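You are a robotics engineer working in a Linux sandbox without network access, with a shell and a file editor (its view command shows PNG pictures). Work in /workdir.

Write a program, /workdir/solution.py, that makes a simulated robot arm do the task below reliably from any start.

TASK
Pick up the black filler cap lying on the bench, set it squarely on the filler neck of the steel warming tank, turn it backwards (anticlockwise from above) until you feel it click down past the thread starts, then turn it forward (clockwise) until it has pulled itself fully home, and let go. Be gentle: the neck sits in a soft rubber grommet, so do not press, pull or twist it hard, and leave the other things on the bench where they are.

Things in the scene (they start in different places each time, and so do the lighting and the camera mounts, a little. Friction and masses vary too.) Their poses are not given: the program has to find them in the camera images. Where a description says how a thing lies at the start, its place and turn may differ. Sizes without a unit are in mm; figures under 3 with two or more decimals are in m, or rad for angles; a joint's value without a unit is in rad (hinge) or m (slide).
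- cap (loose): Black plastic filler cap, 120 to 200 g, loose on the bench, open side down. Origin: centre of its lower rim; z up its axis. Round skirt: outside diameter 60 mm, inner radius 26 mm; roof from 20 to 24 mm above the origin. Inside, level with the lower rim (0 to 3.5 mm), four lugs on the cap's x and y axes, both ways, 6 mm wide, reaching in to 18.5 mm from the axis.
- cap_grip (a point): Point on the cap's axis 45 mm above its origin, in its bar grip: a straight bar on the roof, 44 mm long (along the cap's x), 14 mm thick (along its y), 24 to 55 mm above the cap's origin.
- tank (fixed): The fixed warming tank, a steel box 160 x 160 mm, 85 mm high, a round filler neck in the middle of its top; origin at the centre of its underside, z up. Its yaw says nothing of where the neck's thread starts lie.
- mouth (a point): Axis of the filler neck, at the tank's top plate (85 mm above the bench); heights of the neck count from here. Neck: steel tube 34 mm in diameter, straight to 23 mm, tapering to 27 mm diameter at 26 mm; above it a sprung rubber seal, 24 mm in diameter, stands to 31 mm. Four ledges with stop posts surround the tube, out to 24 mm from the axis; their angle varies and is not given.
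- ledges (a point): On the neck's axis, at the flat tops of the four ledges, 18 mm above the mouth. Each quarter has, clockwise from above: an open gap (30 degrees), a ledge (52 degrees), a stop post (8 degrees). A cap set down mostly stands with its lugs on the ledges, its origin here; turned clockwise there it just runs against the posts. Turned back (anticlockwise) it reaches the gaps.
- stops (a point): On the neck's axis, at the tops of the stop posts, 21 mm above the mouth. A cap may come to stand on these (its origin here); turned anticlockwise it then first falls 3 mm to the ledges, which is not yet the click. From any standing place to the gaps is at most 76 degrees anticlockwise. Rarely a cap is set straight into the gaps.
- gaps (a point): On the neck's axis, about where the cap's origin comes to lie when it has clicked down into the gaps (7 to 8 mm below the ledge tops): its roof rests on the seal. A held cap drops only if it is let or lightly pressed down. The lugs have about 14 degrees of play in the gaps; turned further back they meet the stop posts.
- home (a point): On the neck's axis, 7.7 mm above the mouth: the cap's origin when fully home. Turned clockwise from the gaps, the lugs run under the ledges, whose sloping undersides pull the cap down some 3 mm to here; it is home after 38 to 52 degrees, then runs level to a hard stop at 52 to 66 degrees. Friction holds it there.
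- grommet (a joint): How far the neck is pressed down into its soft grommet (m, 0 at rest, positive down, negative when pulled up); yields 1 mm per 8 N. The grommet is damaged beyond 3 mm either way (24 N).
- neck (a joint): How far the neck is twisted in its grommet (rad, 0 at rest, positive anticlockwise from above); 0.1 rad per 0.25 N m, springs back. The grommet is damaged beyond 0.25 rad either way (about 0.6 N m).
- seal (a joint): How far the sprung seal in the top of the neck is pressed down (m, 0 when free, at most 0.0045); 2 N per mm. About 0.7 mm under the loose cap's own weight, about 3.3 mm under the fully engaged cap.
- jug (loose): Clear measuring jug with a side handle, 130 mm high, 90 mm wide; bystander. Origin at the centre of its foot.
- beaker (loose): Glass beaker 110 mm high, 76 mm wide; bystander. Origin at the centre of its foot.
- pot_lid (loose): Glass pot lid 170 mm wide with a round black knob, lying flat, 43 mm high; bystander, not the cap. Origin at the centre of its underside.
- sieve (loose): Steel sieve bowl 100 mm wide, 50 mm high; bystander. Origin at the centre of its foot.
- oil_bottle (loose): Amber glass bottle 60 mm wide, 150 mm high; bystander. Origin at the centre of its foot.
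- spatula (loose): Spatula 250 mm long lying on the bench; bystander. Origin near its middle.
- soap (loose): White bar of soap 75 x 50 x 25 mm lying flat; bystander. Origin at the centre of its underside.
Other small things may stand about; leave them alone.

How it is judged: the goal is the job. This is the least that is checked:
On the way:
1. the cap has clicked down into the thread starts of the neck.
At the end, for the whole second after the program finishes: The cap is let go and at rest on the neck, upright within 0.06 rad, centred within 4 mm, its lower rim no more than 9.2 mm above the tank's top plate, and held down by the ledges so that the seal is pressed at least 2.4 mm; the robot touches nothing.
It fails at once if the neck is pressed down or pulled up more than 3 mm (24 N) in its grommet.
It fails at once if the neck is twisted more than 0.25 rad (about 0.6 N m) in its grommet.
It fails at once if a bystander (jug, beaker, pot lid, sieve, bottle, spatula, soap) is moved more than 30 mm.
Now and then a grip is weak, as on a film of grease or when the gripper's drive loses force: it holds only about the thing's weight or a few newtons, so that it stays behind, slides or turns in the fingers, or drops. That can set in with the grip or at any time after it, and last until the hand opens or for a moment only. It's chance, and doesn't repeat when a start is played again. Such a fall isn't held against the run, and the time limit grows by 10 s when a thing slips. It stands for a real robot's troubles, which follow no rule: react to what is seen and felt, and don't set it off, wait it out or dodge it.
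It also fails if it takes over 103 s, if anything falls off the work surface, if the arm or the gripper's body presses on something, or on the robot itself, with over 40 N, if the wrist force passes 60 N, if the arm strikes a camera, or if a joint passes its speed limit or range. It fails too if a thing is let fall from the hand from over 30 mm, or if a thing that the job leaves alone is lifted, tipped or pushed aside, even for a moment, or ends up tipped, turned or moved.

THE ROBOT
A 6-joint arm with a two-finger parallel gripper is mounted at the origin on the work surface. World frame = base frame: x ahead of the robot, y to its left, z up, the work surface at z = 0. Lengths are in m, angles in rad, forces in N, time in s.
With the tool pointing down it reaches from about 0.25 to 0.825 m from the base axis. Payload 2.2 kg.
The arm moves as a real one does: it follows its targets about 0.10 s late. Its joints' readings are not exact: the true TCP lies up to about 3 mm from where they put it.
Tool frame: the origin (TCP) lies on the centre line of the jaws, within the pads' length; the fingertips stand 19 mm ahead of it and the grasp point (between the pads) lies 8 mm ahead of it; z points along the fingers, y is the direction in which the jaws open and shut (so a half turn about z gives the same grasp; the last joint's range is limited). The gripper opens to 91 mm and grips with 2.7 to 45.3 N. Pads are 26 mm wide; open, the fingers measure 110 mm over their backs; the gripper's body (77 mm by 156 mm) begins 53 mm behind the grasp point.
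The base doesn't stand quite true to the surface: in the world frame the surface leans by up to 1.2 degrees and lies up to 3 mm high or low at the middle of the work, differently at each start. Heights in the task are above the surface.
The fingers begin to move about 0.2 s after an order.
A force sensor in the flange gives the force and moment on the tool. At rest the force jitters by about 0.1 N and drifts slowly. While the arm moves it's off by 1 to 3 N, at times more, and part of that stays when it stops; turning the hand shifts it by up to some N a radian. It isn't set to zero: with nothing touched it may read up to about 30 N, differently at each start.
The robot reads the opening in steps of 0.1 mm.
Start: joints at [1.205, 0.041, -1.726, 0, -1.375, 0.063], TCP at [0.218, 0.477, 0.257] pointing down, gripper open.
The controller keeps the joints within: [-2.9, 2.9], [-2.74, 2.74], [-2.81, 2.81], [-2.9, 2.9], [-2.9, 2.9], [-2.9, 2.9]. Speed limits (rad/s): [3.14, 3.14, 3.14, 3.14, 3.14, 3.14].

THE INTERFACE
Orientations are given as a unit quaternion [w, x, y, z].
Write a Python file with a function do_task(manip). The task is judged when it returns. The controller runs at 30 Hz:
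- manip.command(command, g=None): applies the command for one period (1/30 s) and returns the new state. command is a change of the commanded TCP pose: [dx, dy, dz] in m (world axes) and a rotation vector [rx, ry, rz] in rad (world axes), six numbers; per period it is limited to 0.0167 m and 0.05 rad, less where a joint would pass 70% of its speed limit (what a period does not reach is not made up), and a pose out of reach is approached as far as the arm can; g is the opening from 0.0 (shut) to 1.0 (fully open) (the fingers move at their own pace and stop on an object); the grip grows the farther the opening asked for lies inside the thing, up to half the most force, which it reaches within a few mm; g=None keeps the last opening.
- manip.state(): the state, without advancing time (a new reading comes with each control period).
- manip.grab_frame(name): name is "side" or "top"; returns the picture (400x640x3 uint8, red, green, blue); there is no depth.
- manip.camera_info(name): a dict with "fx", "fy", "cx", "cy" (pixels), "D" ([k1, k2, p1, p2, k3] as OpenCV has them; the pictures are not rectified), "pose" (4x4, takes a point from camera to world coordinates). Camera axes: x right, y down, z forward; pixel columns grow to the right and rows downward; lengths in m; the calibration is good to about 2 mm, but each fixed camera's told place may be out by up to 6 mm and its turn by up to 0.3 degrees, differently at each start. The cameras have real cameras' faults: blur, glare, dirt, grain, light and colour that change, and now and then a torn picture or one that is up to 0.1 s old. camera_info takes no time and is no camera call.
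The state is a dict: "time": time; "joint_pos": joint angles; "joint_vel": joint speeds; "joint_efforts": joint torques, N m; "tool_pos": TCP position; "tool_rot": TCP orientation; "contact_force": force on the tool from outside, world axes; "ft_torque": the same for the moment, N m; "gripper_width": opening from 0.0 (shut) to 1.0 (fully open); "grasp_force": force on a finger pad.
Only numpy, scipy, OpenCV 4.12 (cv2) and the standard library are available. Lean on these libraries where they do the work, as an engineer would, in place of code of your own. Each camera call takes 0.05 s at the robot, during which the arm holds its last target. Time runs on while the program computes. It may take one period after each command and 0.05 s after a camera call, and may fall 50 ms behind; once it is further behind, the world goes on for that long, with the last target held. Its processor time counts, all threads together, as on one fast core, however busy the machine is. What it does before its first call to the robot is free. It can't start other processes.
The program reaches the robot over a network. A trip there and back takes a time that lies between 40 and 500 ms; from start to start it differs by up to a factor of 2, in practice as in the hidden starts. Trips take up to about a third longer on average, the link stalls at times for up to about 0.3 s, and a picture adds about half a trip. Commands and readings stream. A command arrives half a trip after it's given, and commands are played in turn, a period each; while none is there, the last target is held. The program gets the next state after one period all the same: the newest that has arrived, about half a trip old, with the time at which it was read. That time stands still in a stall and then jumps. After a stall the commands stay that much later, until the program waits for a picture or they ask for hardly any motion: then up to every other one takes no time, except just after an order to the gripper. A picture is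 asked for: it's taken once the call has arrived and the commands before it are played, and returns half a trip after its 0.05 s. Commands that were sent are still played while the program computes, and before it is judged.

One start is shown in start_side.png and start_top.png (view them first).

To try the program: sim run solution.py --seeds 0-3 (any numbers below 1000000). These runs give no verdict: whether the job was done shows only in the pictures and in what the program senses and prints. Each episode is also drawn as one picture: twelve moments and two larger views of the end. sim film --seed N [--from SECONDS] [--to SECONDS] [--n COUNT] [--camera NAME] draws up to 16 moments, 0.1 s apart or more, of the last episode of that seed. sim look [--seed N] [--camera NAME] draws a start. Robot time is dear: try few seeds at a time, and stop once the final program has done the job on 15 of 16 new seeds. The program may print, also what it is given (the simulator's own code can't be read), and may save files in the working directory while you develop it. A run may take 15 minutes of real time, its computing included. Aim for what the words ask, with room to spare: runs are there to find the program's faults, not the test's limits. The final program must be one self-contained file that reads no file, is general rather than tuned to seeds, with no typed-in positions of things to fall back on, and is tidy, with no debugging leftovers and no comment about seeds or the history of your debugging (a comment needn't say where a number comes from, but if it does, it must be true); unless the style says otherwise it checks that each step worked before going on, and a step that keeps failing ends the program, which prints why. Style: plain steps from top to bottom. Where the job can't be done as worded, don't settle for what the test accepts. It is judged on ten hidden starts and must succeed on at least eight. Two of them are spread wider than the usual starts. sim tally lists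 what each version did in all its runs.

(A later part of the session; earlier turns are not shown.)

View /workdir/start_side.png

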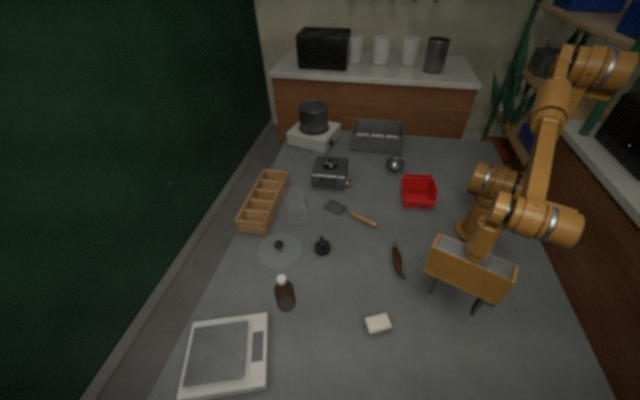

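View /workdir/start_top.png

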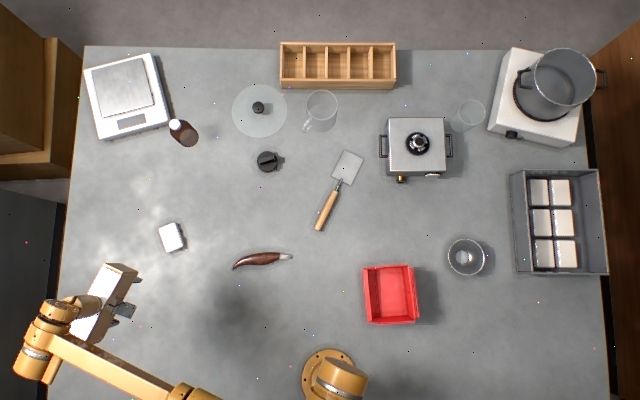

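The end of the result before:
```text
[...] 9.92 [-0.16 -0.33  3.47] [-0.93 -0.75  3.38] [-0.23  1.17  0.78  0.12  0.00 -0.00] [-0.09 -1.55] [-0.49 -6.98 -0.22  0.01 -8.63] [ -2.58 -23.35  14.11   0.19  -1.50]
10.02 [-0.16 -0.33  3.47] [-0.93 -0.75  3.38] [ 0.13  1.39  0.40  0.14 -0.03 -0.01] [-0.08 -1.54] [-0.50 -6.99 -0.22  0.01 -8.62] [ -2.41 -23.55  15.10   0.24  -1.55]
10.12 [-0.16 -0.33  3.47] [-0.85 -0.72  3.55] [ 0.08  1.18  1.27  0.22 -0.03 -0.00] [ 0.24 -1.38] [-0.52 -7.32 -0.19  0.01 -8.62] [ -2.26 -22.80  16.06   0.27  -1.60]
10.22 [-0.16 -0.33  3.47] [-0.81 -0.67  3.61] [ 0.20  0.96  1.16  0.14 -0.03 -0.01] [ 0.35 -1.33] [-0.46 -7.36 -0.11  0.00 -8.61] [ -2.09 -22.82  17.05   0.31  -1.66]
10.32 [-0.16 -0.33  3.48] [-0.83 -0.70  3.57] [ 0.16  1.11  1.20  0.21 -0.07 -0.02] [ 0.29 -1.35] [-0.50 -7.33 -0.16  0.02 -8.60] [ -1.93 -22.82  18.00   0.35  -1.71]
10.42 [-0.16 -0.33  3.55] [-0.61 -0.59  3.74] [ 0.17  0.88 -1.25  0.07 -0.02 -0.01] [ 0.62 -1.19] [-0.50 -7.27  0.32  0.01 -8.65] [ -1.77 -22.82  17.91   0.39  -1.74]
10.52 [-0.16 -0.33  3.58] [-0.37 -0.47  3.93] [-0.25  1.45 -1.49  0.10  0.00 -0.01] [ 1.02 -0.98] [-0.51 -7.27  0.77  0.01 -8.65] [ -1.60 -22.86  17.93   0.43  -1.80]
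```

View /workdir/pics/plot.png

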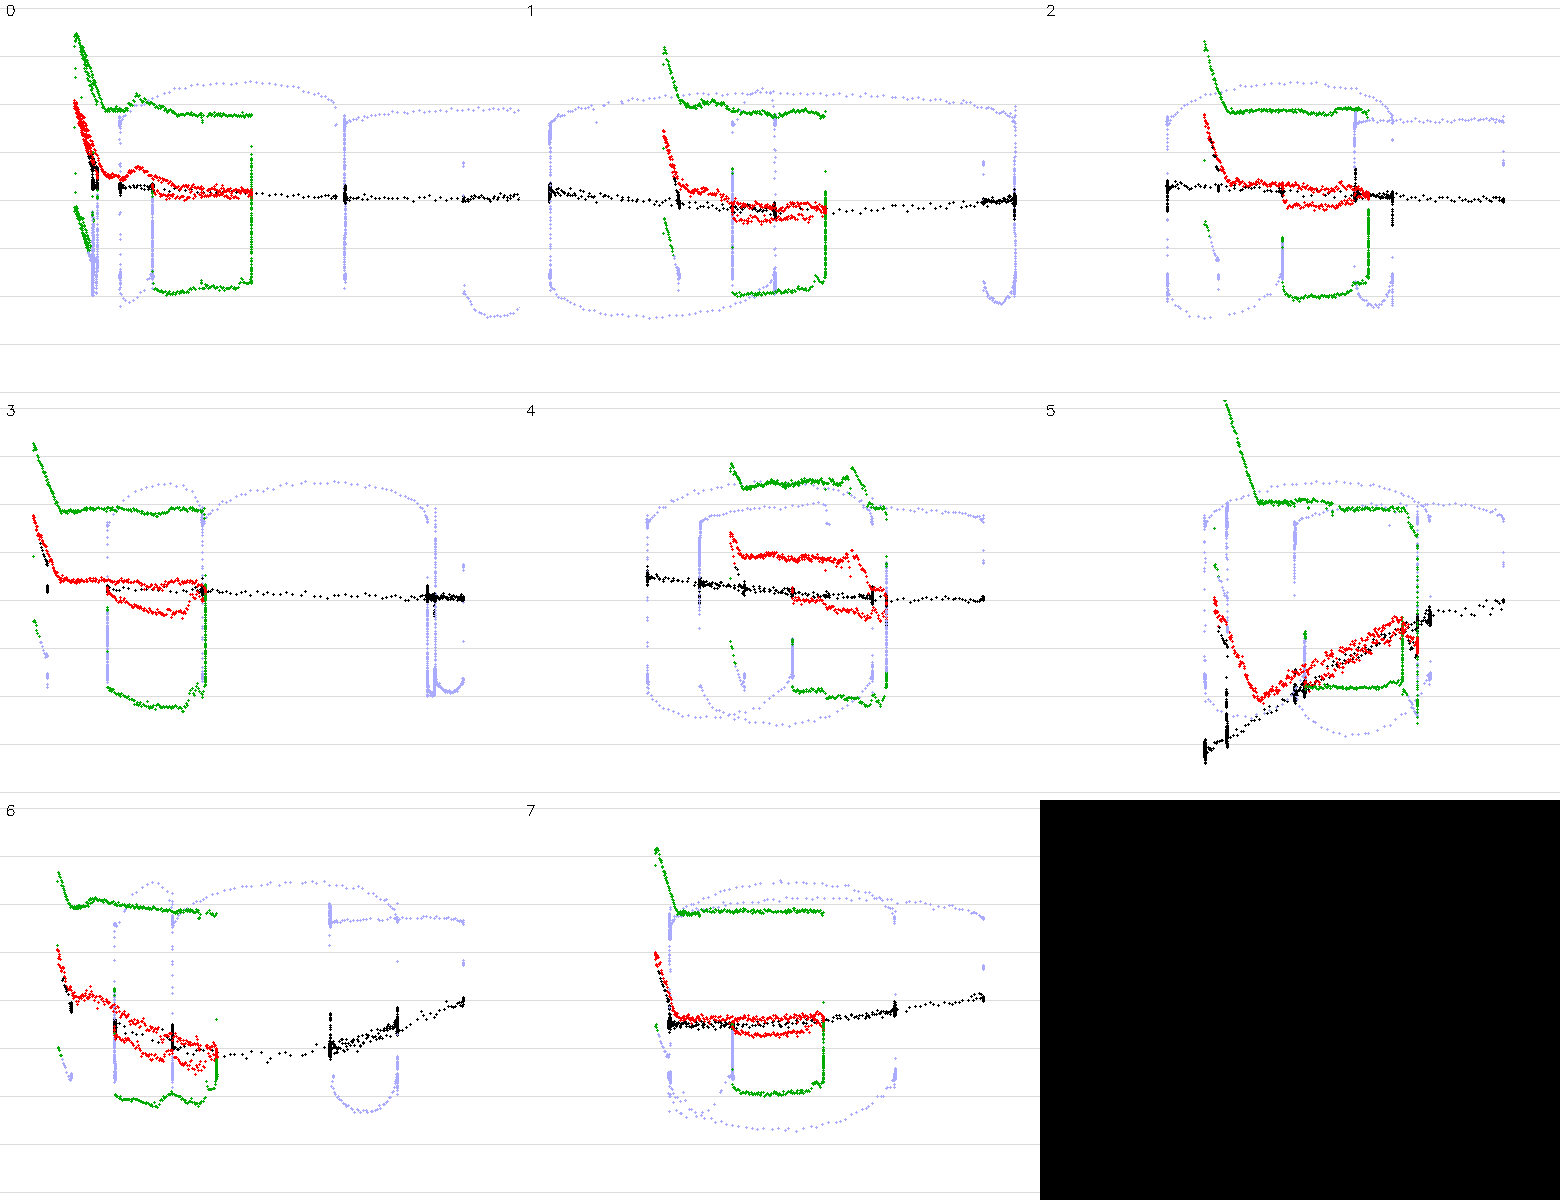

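```bash
cd /workdir; cat > an3.py <<'E'
import pickle,numpy as np,sys
np.set_printoptions(precision=2,suppress=True,linewidth=250,floatmode='fixed')
L=pickle.load(open(f'data/r{sys.argv[1]}.pkl','rb'))['log']
t=np.array([l[3]['time'] for l in L])
for i in np.where((t>float(sys.argv[2]))&(t<float(sys.argv[3])))[0][::int(sys.argv[4])]:
    l=L[i];s=l[3];print('%.2f'%t[i],l[1]*1e3,s['tool_pos']*1e3,l[4],'%.1f %.1f'%(s['gripper_width']*91,s['grasp_force']))
E
python3 an3.py 4 22.1 25.6 2; sim film --seed 4 --from 21 --to 36 --n 6
```

```text
22.13 [575.88 -55.91 143.41] [576.55 -56.34 144.67] [-0.32  0.49  0.18 -0.00 -0.01  0.03] 13.8 22.6
22.19 [575.88 -55.91 143.41] [576.55 -56.41 144.68] [ 0.95  1.72 -0.00  0.02 -0.01  0.02] 13.8 22.6
22.25 [575.88 -55.91 143.41] [576.55 -56.36 144.68] [ 1.18  1.75 -0.35  0.02 -0.03  0.03] 13.8 22.6
22.33 [575.88 -55.91 143.41] [576.55 -56.32 144.67] [ 1.19  0.64 -0.67  0.02 -0.03  0.03] 13.8 22.6
22.40 [575.88 -55.91 143.41] [576.56 -56.29 144.68] [ 2.36  1.33  0.39  0.02 -0.05  0.04] 13.8 22.6
22.47 [575.88 -55.91 143.41] [576.56 -56.25 144.67] [ 1.14  1.85 -0.43  0.01 -0.05  0.05] 13.8 22.6
22.52 [575.88 -55.91 143.41] [576.57 -56.23 144.68] [ 1.34  1.46 -0.15  0.01 -0.04  0.06] 13.8 22.6
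22.60 [575.88 -55.91 143.41] [576.58 -56.24 144.70] [ 1.78  1.32 -0.27  0.00 -0.06  0.06] 13.8 15.9
22.66 [575.88 -55.91 143.41] [576.53 -56.38 144.64] [ 1.46  1.73 -0.04  0.03 -0.05  0.05] 13.8 22.6
22.73 [575.88 -55.91 143.41] [576.56 -56.39 144.69] [ 1.92  1.06  0.65  0.00 -0.08  0.07] 13.8 22.6
22.80 [575.88 -55.91 143.41] [576.56 -56.38 144.70] [ 1.14  1.78  0.95  0.02 -0.07  0.07] 13.8 22.6
22.87 [575.88 -55.91 143.41] [576.57 -56.38 144.70] [ 2.04  1.00  0.28 -0.01 -0.09  0.07] 13.8 22.6
22.93 [576.00 -56.22 143.41] [576.57 -56.39 144.70] [ 2.54  0.83  0.08  0.00 -0.09  0.07] 13.8 22.6
22.99 [576.12 -56.53 143.41] [576.57 -56.38 144.70] [ 2.48  1.50  0.03  0.01 -0.08  0.08] 13.8 22.7
23.07 [576.24 -56.84 143.41] [576.57 -56.38 144.71] [ 2.54  1.51  0.59  0.02 -0.08  0.08] 13.8 22.6
23.13 [576.36 -57.15 143.41] [576.58 -56.38 144.71] [ 1.99  1.48  0.49  0.01 -0.07  0.09] 13.8 22.7
23.20 [576.48 -57.46 143.41] [576.57 -56.38 144.70] [ 1.84  1.29  0.35  0.00 -0.06  0.09] 13.8 22.6
23.27 [576.59 -57.77 143.41] [576.59 -56.63 144.75] [ 1.88  1.22  0.92  0.00 -0.05  0.09] 13.8 22.6
23.33 [576.71 -58.08 143.41] [576.58 -56.67 144.75] [ 1.80  1.19  0.82  0.01 -0.05  0.09] 13.8 22.7
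23.40 [576.86 -58.46 143.41] [576.58 -56.67 144.75] [-0.24 -0.19 -0.10 -0.00  0.00 -0.00] 13.8 22.7
23.47 [577.02 -58.89 143.41] [576.58 -56.67 144.75] [-0.15 -0.10  0.02 -0.00  0.01  0.00] 13.8 22.6
23.53 [577.19 -59.33 143.41] [576.58 -56.68 144.75] [-0.29  0.16  0.11  0.00  0.00 -0.01] 13.8 22.6
23.60 [577.36 -59.76 143.41] [576.59 -56.68 144.76] [-0.01 -0.06  0.11 -0.00 -0.01 -0.00] 13.8 22.7
23.67 [577.53 -60.20 143.41] [576.58 -56.67 144.75] [-0.22 -0.14 -0.25 -0.00  0.00  0.01] 13.8 22.6
23.73 [577.69 -60.64 143.41] [576.58 -56.68 144.76] [-0.35 -0.33  0.11 -0.00  0.00  0.00] 13.8 22.6
23.80 [577.86 -61.07 143.41] [576.58 -56.68 144.75] [-0.27 -0.20  0.13 -0.01  0.00  0.01] 13.8 22.6
23.87 [578.03 -61.51 143.41] [576.54 -57.12 144.76] [-0.02  0.01  0.14  0.01 -0.01 -0.00] 13.8 22.7
23.93 [578.20 -61.94 143.41] [576.45 -57.87 144.62] [-0.30  0.28 -0.01  0.02 -0.00 -0.00] 13.8 22.6
24.00 [578.36 -62.38 143.41] [576.23 -58.68 143.94] [-0.16  0.54 -0.28  0.02  0.01 -0.00] 13.8 22.6
24.05 [578.53 -62.81 143.41] [576.09 -59.27 143.40] [ 0.60  0.90  0.01  0.05 -0.03 -0.01] 13.8 22.6
24.13 [578.70 -63.25 143.41] [575.99 -59.86 142.83] [ 0.48  2.21  2.45  0.39 -0.08  0.03] 13.8 22.7
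24.19 [577.79 -61.32 143.41] [576.35 -60.32 142.96] [-0.82  2.27  2.88  0.32  0.22 -0.02] 13.8 22.7
24.26 [575.50 -56.45 143.41] [576.93 -61.06 143.15] [-0.60  1.58  1.86  0.21  0.15 -0.01] 13.8 22.6
24.32 [572.90 -50.90 143.41] [577.40 -61.71 143.26] [-0.14  1.59  1.17  0.16  0.10 -0.02] 13.8 22.7
24.40 [571.20 -47.29 143.41] [577.97 -62.56 143.38] [-0.13  1.65  0.39  0.12  0.06 -0.03] 13.8 22.7
24.47 [571.59 -46.68 143.41] [578.13 -62.74 143.44] [ 0.41  0.82  0.05  0.04  0.03 -0.02] 13.8 22.7
24.53 [576.41 -45.87 143.41] [578.19 -62.19 143.49] [ 0.25  0.14 -0.47 -0.06  0.00 -0.01] 13.8 22.6
24.59 [585.20 -44.39 143.41] [578.46 -59.08 144.38] [ 0.99  0.15 -0.93 -0.06 -0.08 -0.00] 13.8 22.7
24.67 [596.45 -42.49 143.41] [576.01 -53.14 144.89] [ 0.69  0.82 -1.07  0.02 -0.05 -0.01] 13.8 22.7
24.73 [608.22 -40.51 143.41] [573.67 -49.24 144.78] [ 0.67  1.21 -0.82  0.05  0.01 -0.00] 13.8 22.6
24.79 [618.46 -38.78 143.41] [573.50 -47.57 144.74] [ 0.61  0.24 -0.53  0.02  0.02 -0.00] 13.8 22.6
24.86 [625.42 -37.60 143.41] [575.59 -46.15 143.74] [-0.73 -0.06 -0.19 -0.00  0.09 -0.00] 13.8 22.6
24.93 [627.88 -37.19 143.41] [585.47 -44.36 143.48] [-0.84 -0.38 -0.93  0.01  0.09 -0.00] 13.8 22.6
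25.00 [629.30 -39.26 143.41] [596.82 -42.49 143.70] [-0.99 -0.41 -0.69 -0.00  0.04  0.01] 13.8 22.6
25.06 [633.31 -45.13 143.41] [607.10 -40.81 143.71] [ 0.90 -0.58 -1.52  0.01 -0.04 -0.01] 13.8 22.7
25.12 [639.21 -53.77 143.41] [616.19 -39.30 143.53] [ 1.43  0.21 -1.14  0.02 -0.09 -0.01] 13.8 22.7
25.19 [646.00 -63.70 143.41] [624.22 -37.93 143.22] [ 1.08  0.50 -0.69  0.02 -0.12 -0.00] 13.8 22.7
25.26 [652.49 -73.19 143.41] [627.05 -37.64 143.19] [ 0.13  0.47 -0.76  0.01 -0.03 -0.00] 13.8 22.7
25.33 [657.56 -80.60 143.41] [629.41 -38.50 143.58] [-0.40  0.84 -1.47  0.09  0.04  0.01] 13.8 22.6
25.40 [660.33 -84.66 143.41] [633.82 -43.54 144.17] [-0.22  1.61 -0.82  0.11  0.03 -0.00] 13.8 22.6
25.46 [660.53 -85.25 143.41] [639.38 -51.03 144.55] [ 0.52  1.14 -1.33  0.06 -0.01 -0.00] 13.8 22.7
25.53 [660.22 -85.37 143.41] [647.22 -62.31 144.59] [ 0.01 -0.17 -1.57  0.00 -0.03 -0.01] 13.8 22.7
picture: /workdir/pics/part_0_4.png
```

View /workdir/pics/part_0_4.png

```bash
cd /workdir; python3 an3.py 4 20.4 21.8 2; echo; python3 an3.py 4 26.8 27.6 3; echo; python3 an3.py 4 33 34.2 3;  cat > an4.py <<'E'
import pickle,numpy as np,sys
for s in sys.argv[1:]:
    L=pickle.load(open(f'data/r{s}.pkl','rb'))['log']
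    print(s,[(round(l[3]['time'],1),round(l[3]['grasp_force'])) for l in L if l[3]['gripper_width']*91<14.3 and l[3]['grasp_force']<20][:20])
E
python3 an4.py 0 1 2 3 4 5 6 7
```

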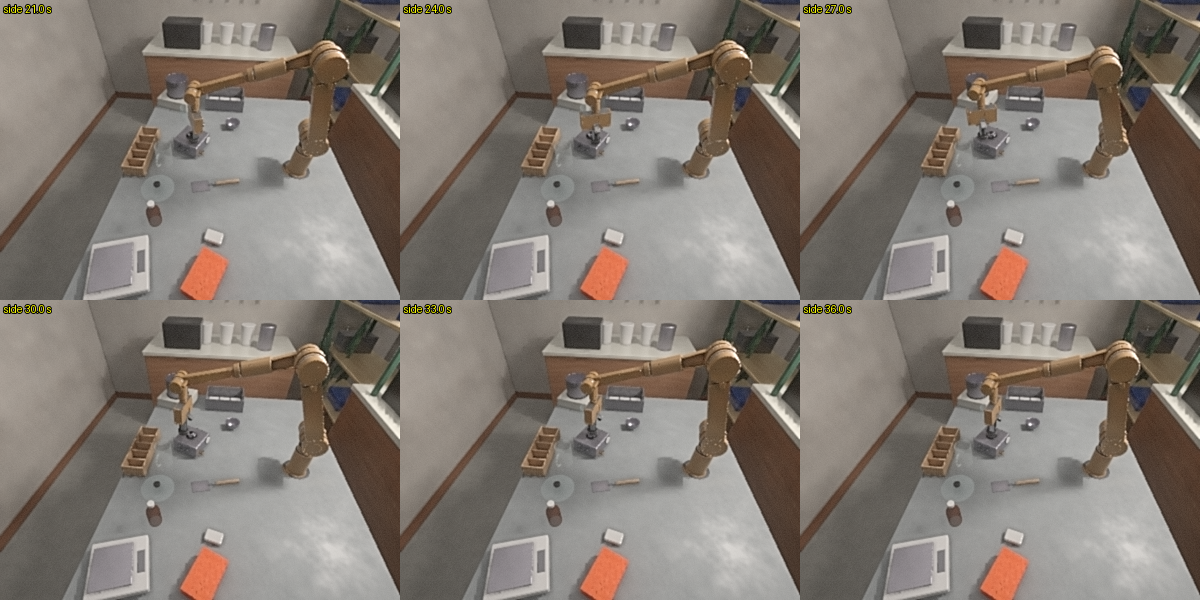

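```text
20.43 [580.71 -69.28 143.41] [580.07 -66.67 144.20] [ 0.11  0.35 -0.06  0.01 -0.01 -0.01] 13.8 22.6
20.50 [580.88 -69.71 143.41] [580.24 -67.10 144.20] [ 0.09  0.29  0.46  0.01 -0.01 -0.01] 13.8 22.6
20.56 [581.04 -70.15 143.41] [580.38 -67.48 144.20] [-0.04 -0.04  0.26 -0.00 -0.01 -0.01] 13.8 22.6
20.63 [581.21 -70.58 143.41] [580.58 -67.98 144.20] [-0.41 -0.25  0.24 -0.01  0.01 -0.01] 13.8 22.6
20.70 [581.38 -71.02 143.41] [580.74 -68.41 144.20] [-0.37  0.14  0.02  0.00  0.01 -0.00] 13.8 22.6
20.76 [581.54 -71.45 143.41] [580.85 -68.75 144.19] [-0.81  0.19  0.05  0.06  0.05 -0.00] 13.8 22.6
20.82 [581.71 -71.89 143.41] [580.90 -68.98 144.15] [-1.18  0.97  0.49  0.27  0.12  0.02] 13.8 22.6
20.90 [580.86 -69.55 143.41] [580.97 -69.17 144.10] [-1.57  2.37  1.05  0.56  0.22  0.03] 13.8 22.6
20.97 [578.80 -63.90 143.41] [581.04 -69.27 144.07] [-2.44  3.85  1.23  0.85  0.36  0.03] 13.8 22.6
21.03 [576.73 -58.25 143.41] [581.10 -69.39 144.03] [-3.43  5.64  1.62  1.16  0.48  0.03] 13.8 22.6
21.10 [575.88 -55.91 143.41] [581.13 -69.48 143.99] [-4.09  6.89  2.12  1.41  0.59  0.04] 13.8 22.6
21.15 [575.88 -55.91 143.41] [581.14 -69.48 143.99] [-4.46  7.02  2.39  1.45  0.61  0.04] 13.8 22.6
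21.23 [575.88 -55.91 143.41] [581.28 -69.06 144.00] [-3.07  2.39  1.10  0.57  0.43 -0.00] 13.8 22.6
21.30 [575.88 -55.91 143.41] [581.16 -65.47 145.03] [-0.12 -0.68  0.44 -0.07 -0.06 -0.01] 13.8 22.6
21.37 [575.88 -55.91 143.41] [579.14 -60.79 145.40] [ 0.03  0.12  0.14  0.02 -0.01 -0.00] 13.8 22.6
21.43 [575.88 -55.91 143.41] [577.67 -58.04 145.16] [-0.68  0.00  0.48  0.03  0.05  0.01] 13.8 22.6
21.49 [575.88 -55.91 143.41] [577.10 -57.11 144.91] [-0.41  0.18  0.35  0.02  0.01 -0.00] 13.8 22.6
21.57 [575.88 -55.91 143.41] [576.71 -56.61 144.66] [-0.82 -0.01  0.51  0.00  0.02  0.00] 13.8 22.6
21.63 [575.88 -55.91 143.41] [576.52 -56.43 144.58] [-0.42 -0.43  0.26  0.00  0.02  0.00] 13.8 22.6
21.69 [575.88 -55.91 143.41] [576.51 -56.37 144.58] [ 0.03 -0.27  0.74 -0.02  0.00  0.01] 13.8 22.6
21.77 [575.88 -55.91 143.41] [576.52 -56.33 144.61] [-0.28 -0.35 -0.21 -0.02  0.00  0.00] 13.8 22.6

26.83 [652.48 -88.34 143.41] [654.42 -87.32 144.35] [-0.15  0.65 -0.30  0.02  0.00  0.00] 13.8 22.6
26.93 [651.82 -88.59 143.41] [653.87 -87.57 144.32] [-0.37  0.84 -0.32  0.02 -0.00 -0.01] 13.8 22.7
27.03 [651.17 -88.84 143.41] [653.28 -87.83 144.29] [-0.10  0.66 -0.41  0.03  0.01  0.01] 13.8 22.6
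27.13 [650.51 -89.09 143.41] [652.69 -88.08 144.27] [ 0.17  0.77  0.00  0.04 -0.03  0.01] 13.8 22.6
27.23 [649.86 -89.34 143.41] [652.48 -88.15 144.42] [ 1.71  1.48 -0.03  0.20 -0.29 -0.01] 13.8 22.7
27.32 [654.70 -87.43 143.41] [652.27 -88.13 144.56] [ 3.15  2.08 -0.05  0.37 -0.60 -0.01] 13.8 22.7
27.42 [663.25 -84.05 143.41] [652.05 -88.13 144.69] [ 4.82  3.01 -0.34  0.56 -0.95 -0.01] 13.8 22.7
27.53 [665.55 -83.14 143.48] [651.84 -88.09 144.86] [ 5.97  3.46 -1.12  0.71 -1.25 -0.01] 13.8 22.7

33.03 [ 595.64 -114.39  163.51] [ 595.79 -114.05  166.61] [-0.10  0.20  0.08  0.01 -0.00 -0.00] 13.8 22.6
33.13 [ 595.64 -114.39  162.71] [ 595.79 -114.05  165.80] [-0.21  0.17  0.19  0.02  0.01 -0.00] 13.8 22.6
33.23 [ 595.64 -114.39  161.91] [ 595.79 -114.06  165.00] [ 0.06  0.21  0.35  0.02 -0.00 -0.01] 13.8 22.6
33.33 [ 595.64 -114.39  161.11] [ 595.82 -114.07  164.32] [-0.06  0.38  1.31  0.02  0.02 -0.00] 13.8 22.6
33.43 [ 595.64 -114.39  160.31] [ 596.07 -114.10  164.01] [-0.16  0.49  2.23  0.03  0.03 -0.01] 13.8 22.6
33.53 [ 595.64 -114.39  159.51] [ 596.26 -114.28  163.60] [-0.58  1.31  4.34  0.13  0.03  0.01] 13.8 22.7
33.63 [ 595.64 -114.39  159.51] [ 596.46 -114.37  163.31] [-1.19  0.71  7.13  0.11  0.09  0.01] 13.8 22.7
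33.73 [ 595.64 -114.39  159.51] [ 597.25 -114.54  162.67] [ 2.64 -0.65  3.05 -0.13 -0.53  0.00] 13.8 22.6
33.83 [ 595.64 -114.39  159.51] [ 597.67 -114.64  161.67] [ 4.75 -0.53  5.71 -0.22 -1.11 -0.01] 13.8 22.6
33.84 [ 595.64 -114.39  159.51] [ 597.67 -114.64  161.65] [ 5.17 -0.51  5.69 -0.23 -1.16 -0.02] 13.8 22.7
33.84 [ 595.64 -114.39  159.51] [ 597.67 -114.64  161.65] [ 5.17 -0.51  5.69 -0.23 -1.16 -0.02] 13.8 22.7
34.12 [ 595.64 -114.39  160.15] [ 595.35 -114.29  158.63] [ 0.54  0.46  1.50  0.02 -0.03 -0.00] 27.0 0.0
0 [(84.1, 8)]
1 []
2 []
3 [(10.8, 3), (12.6, 16)]
4 [(22.6, 16), (22.6, 12), (39.7, 5)]
5 [(61.1, 10), (64.6, 17)]
6 []
7 []
```

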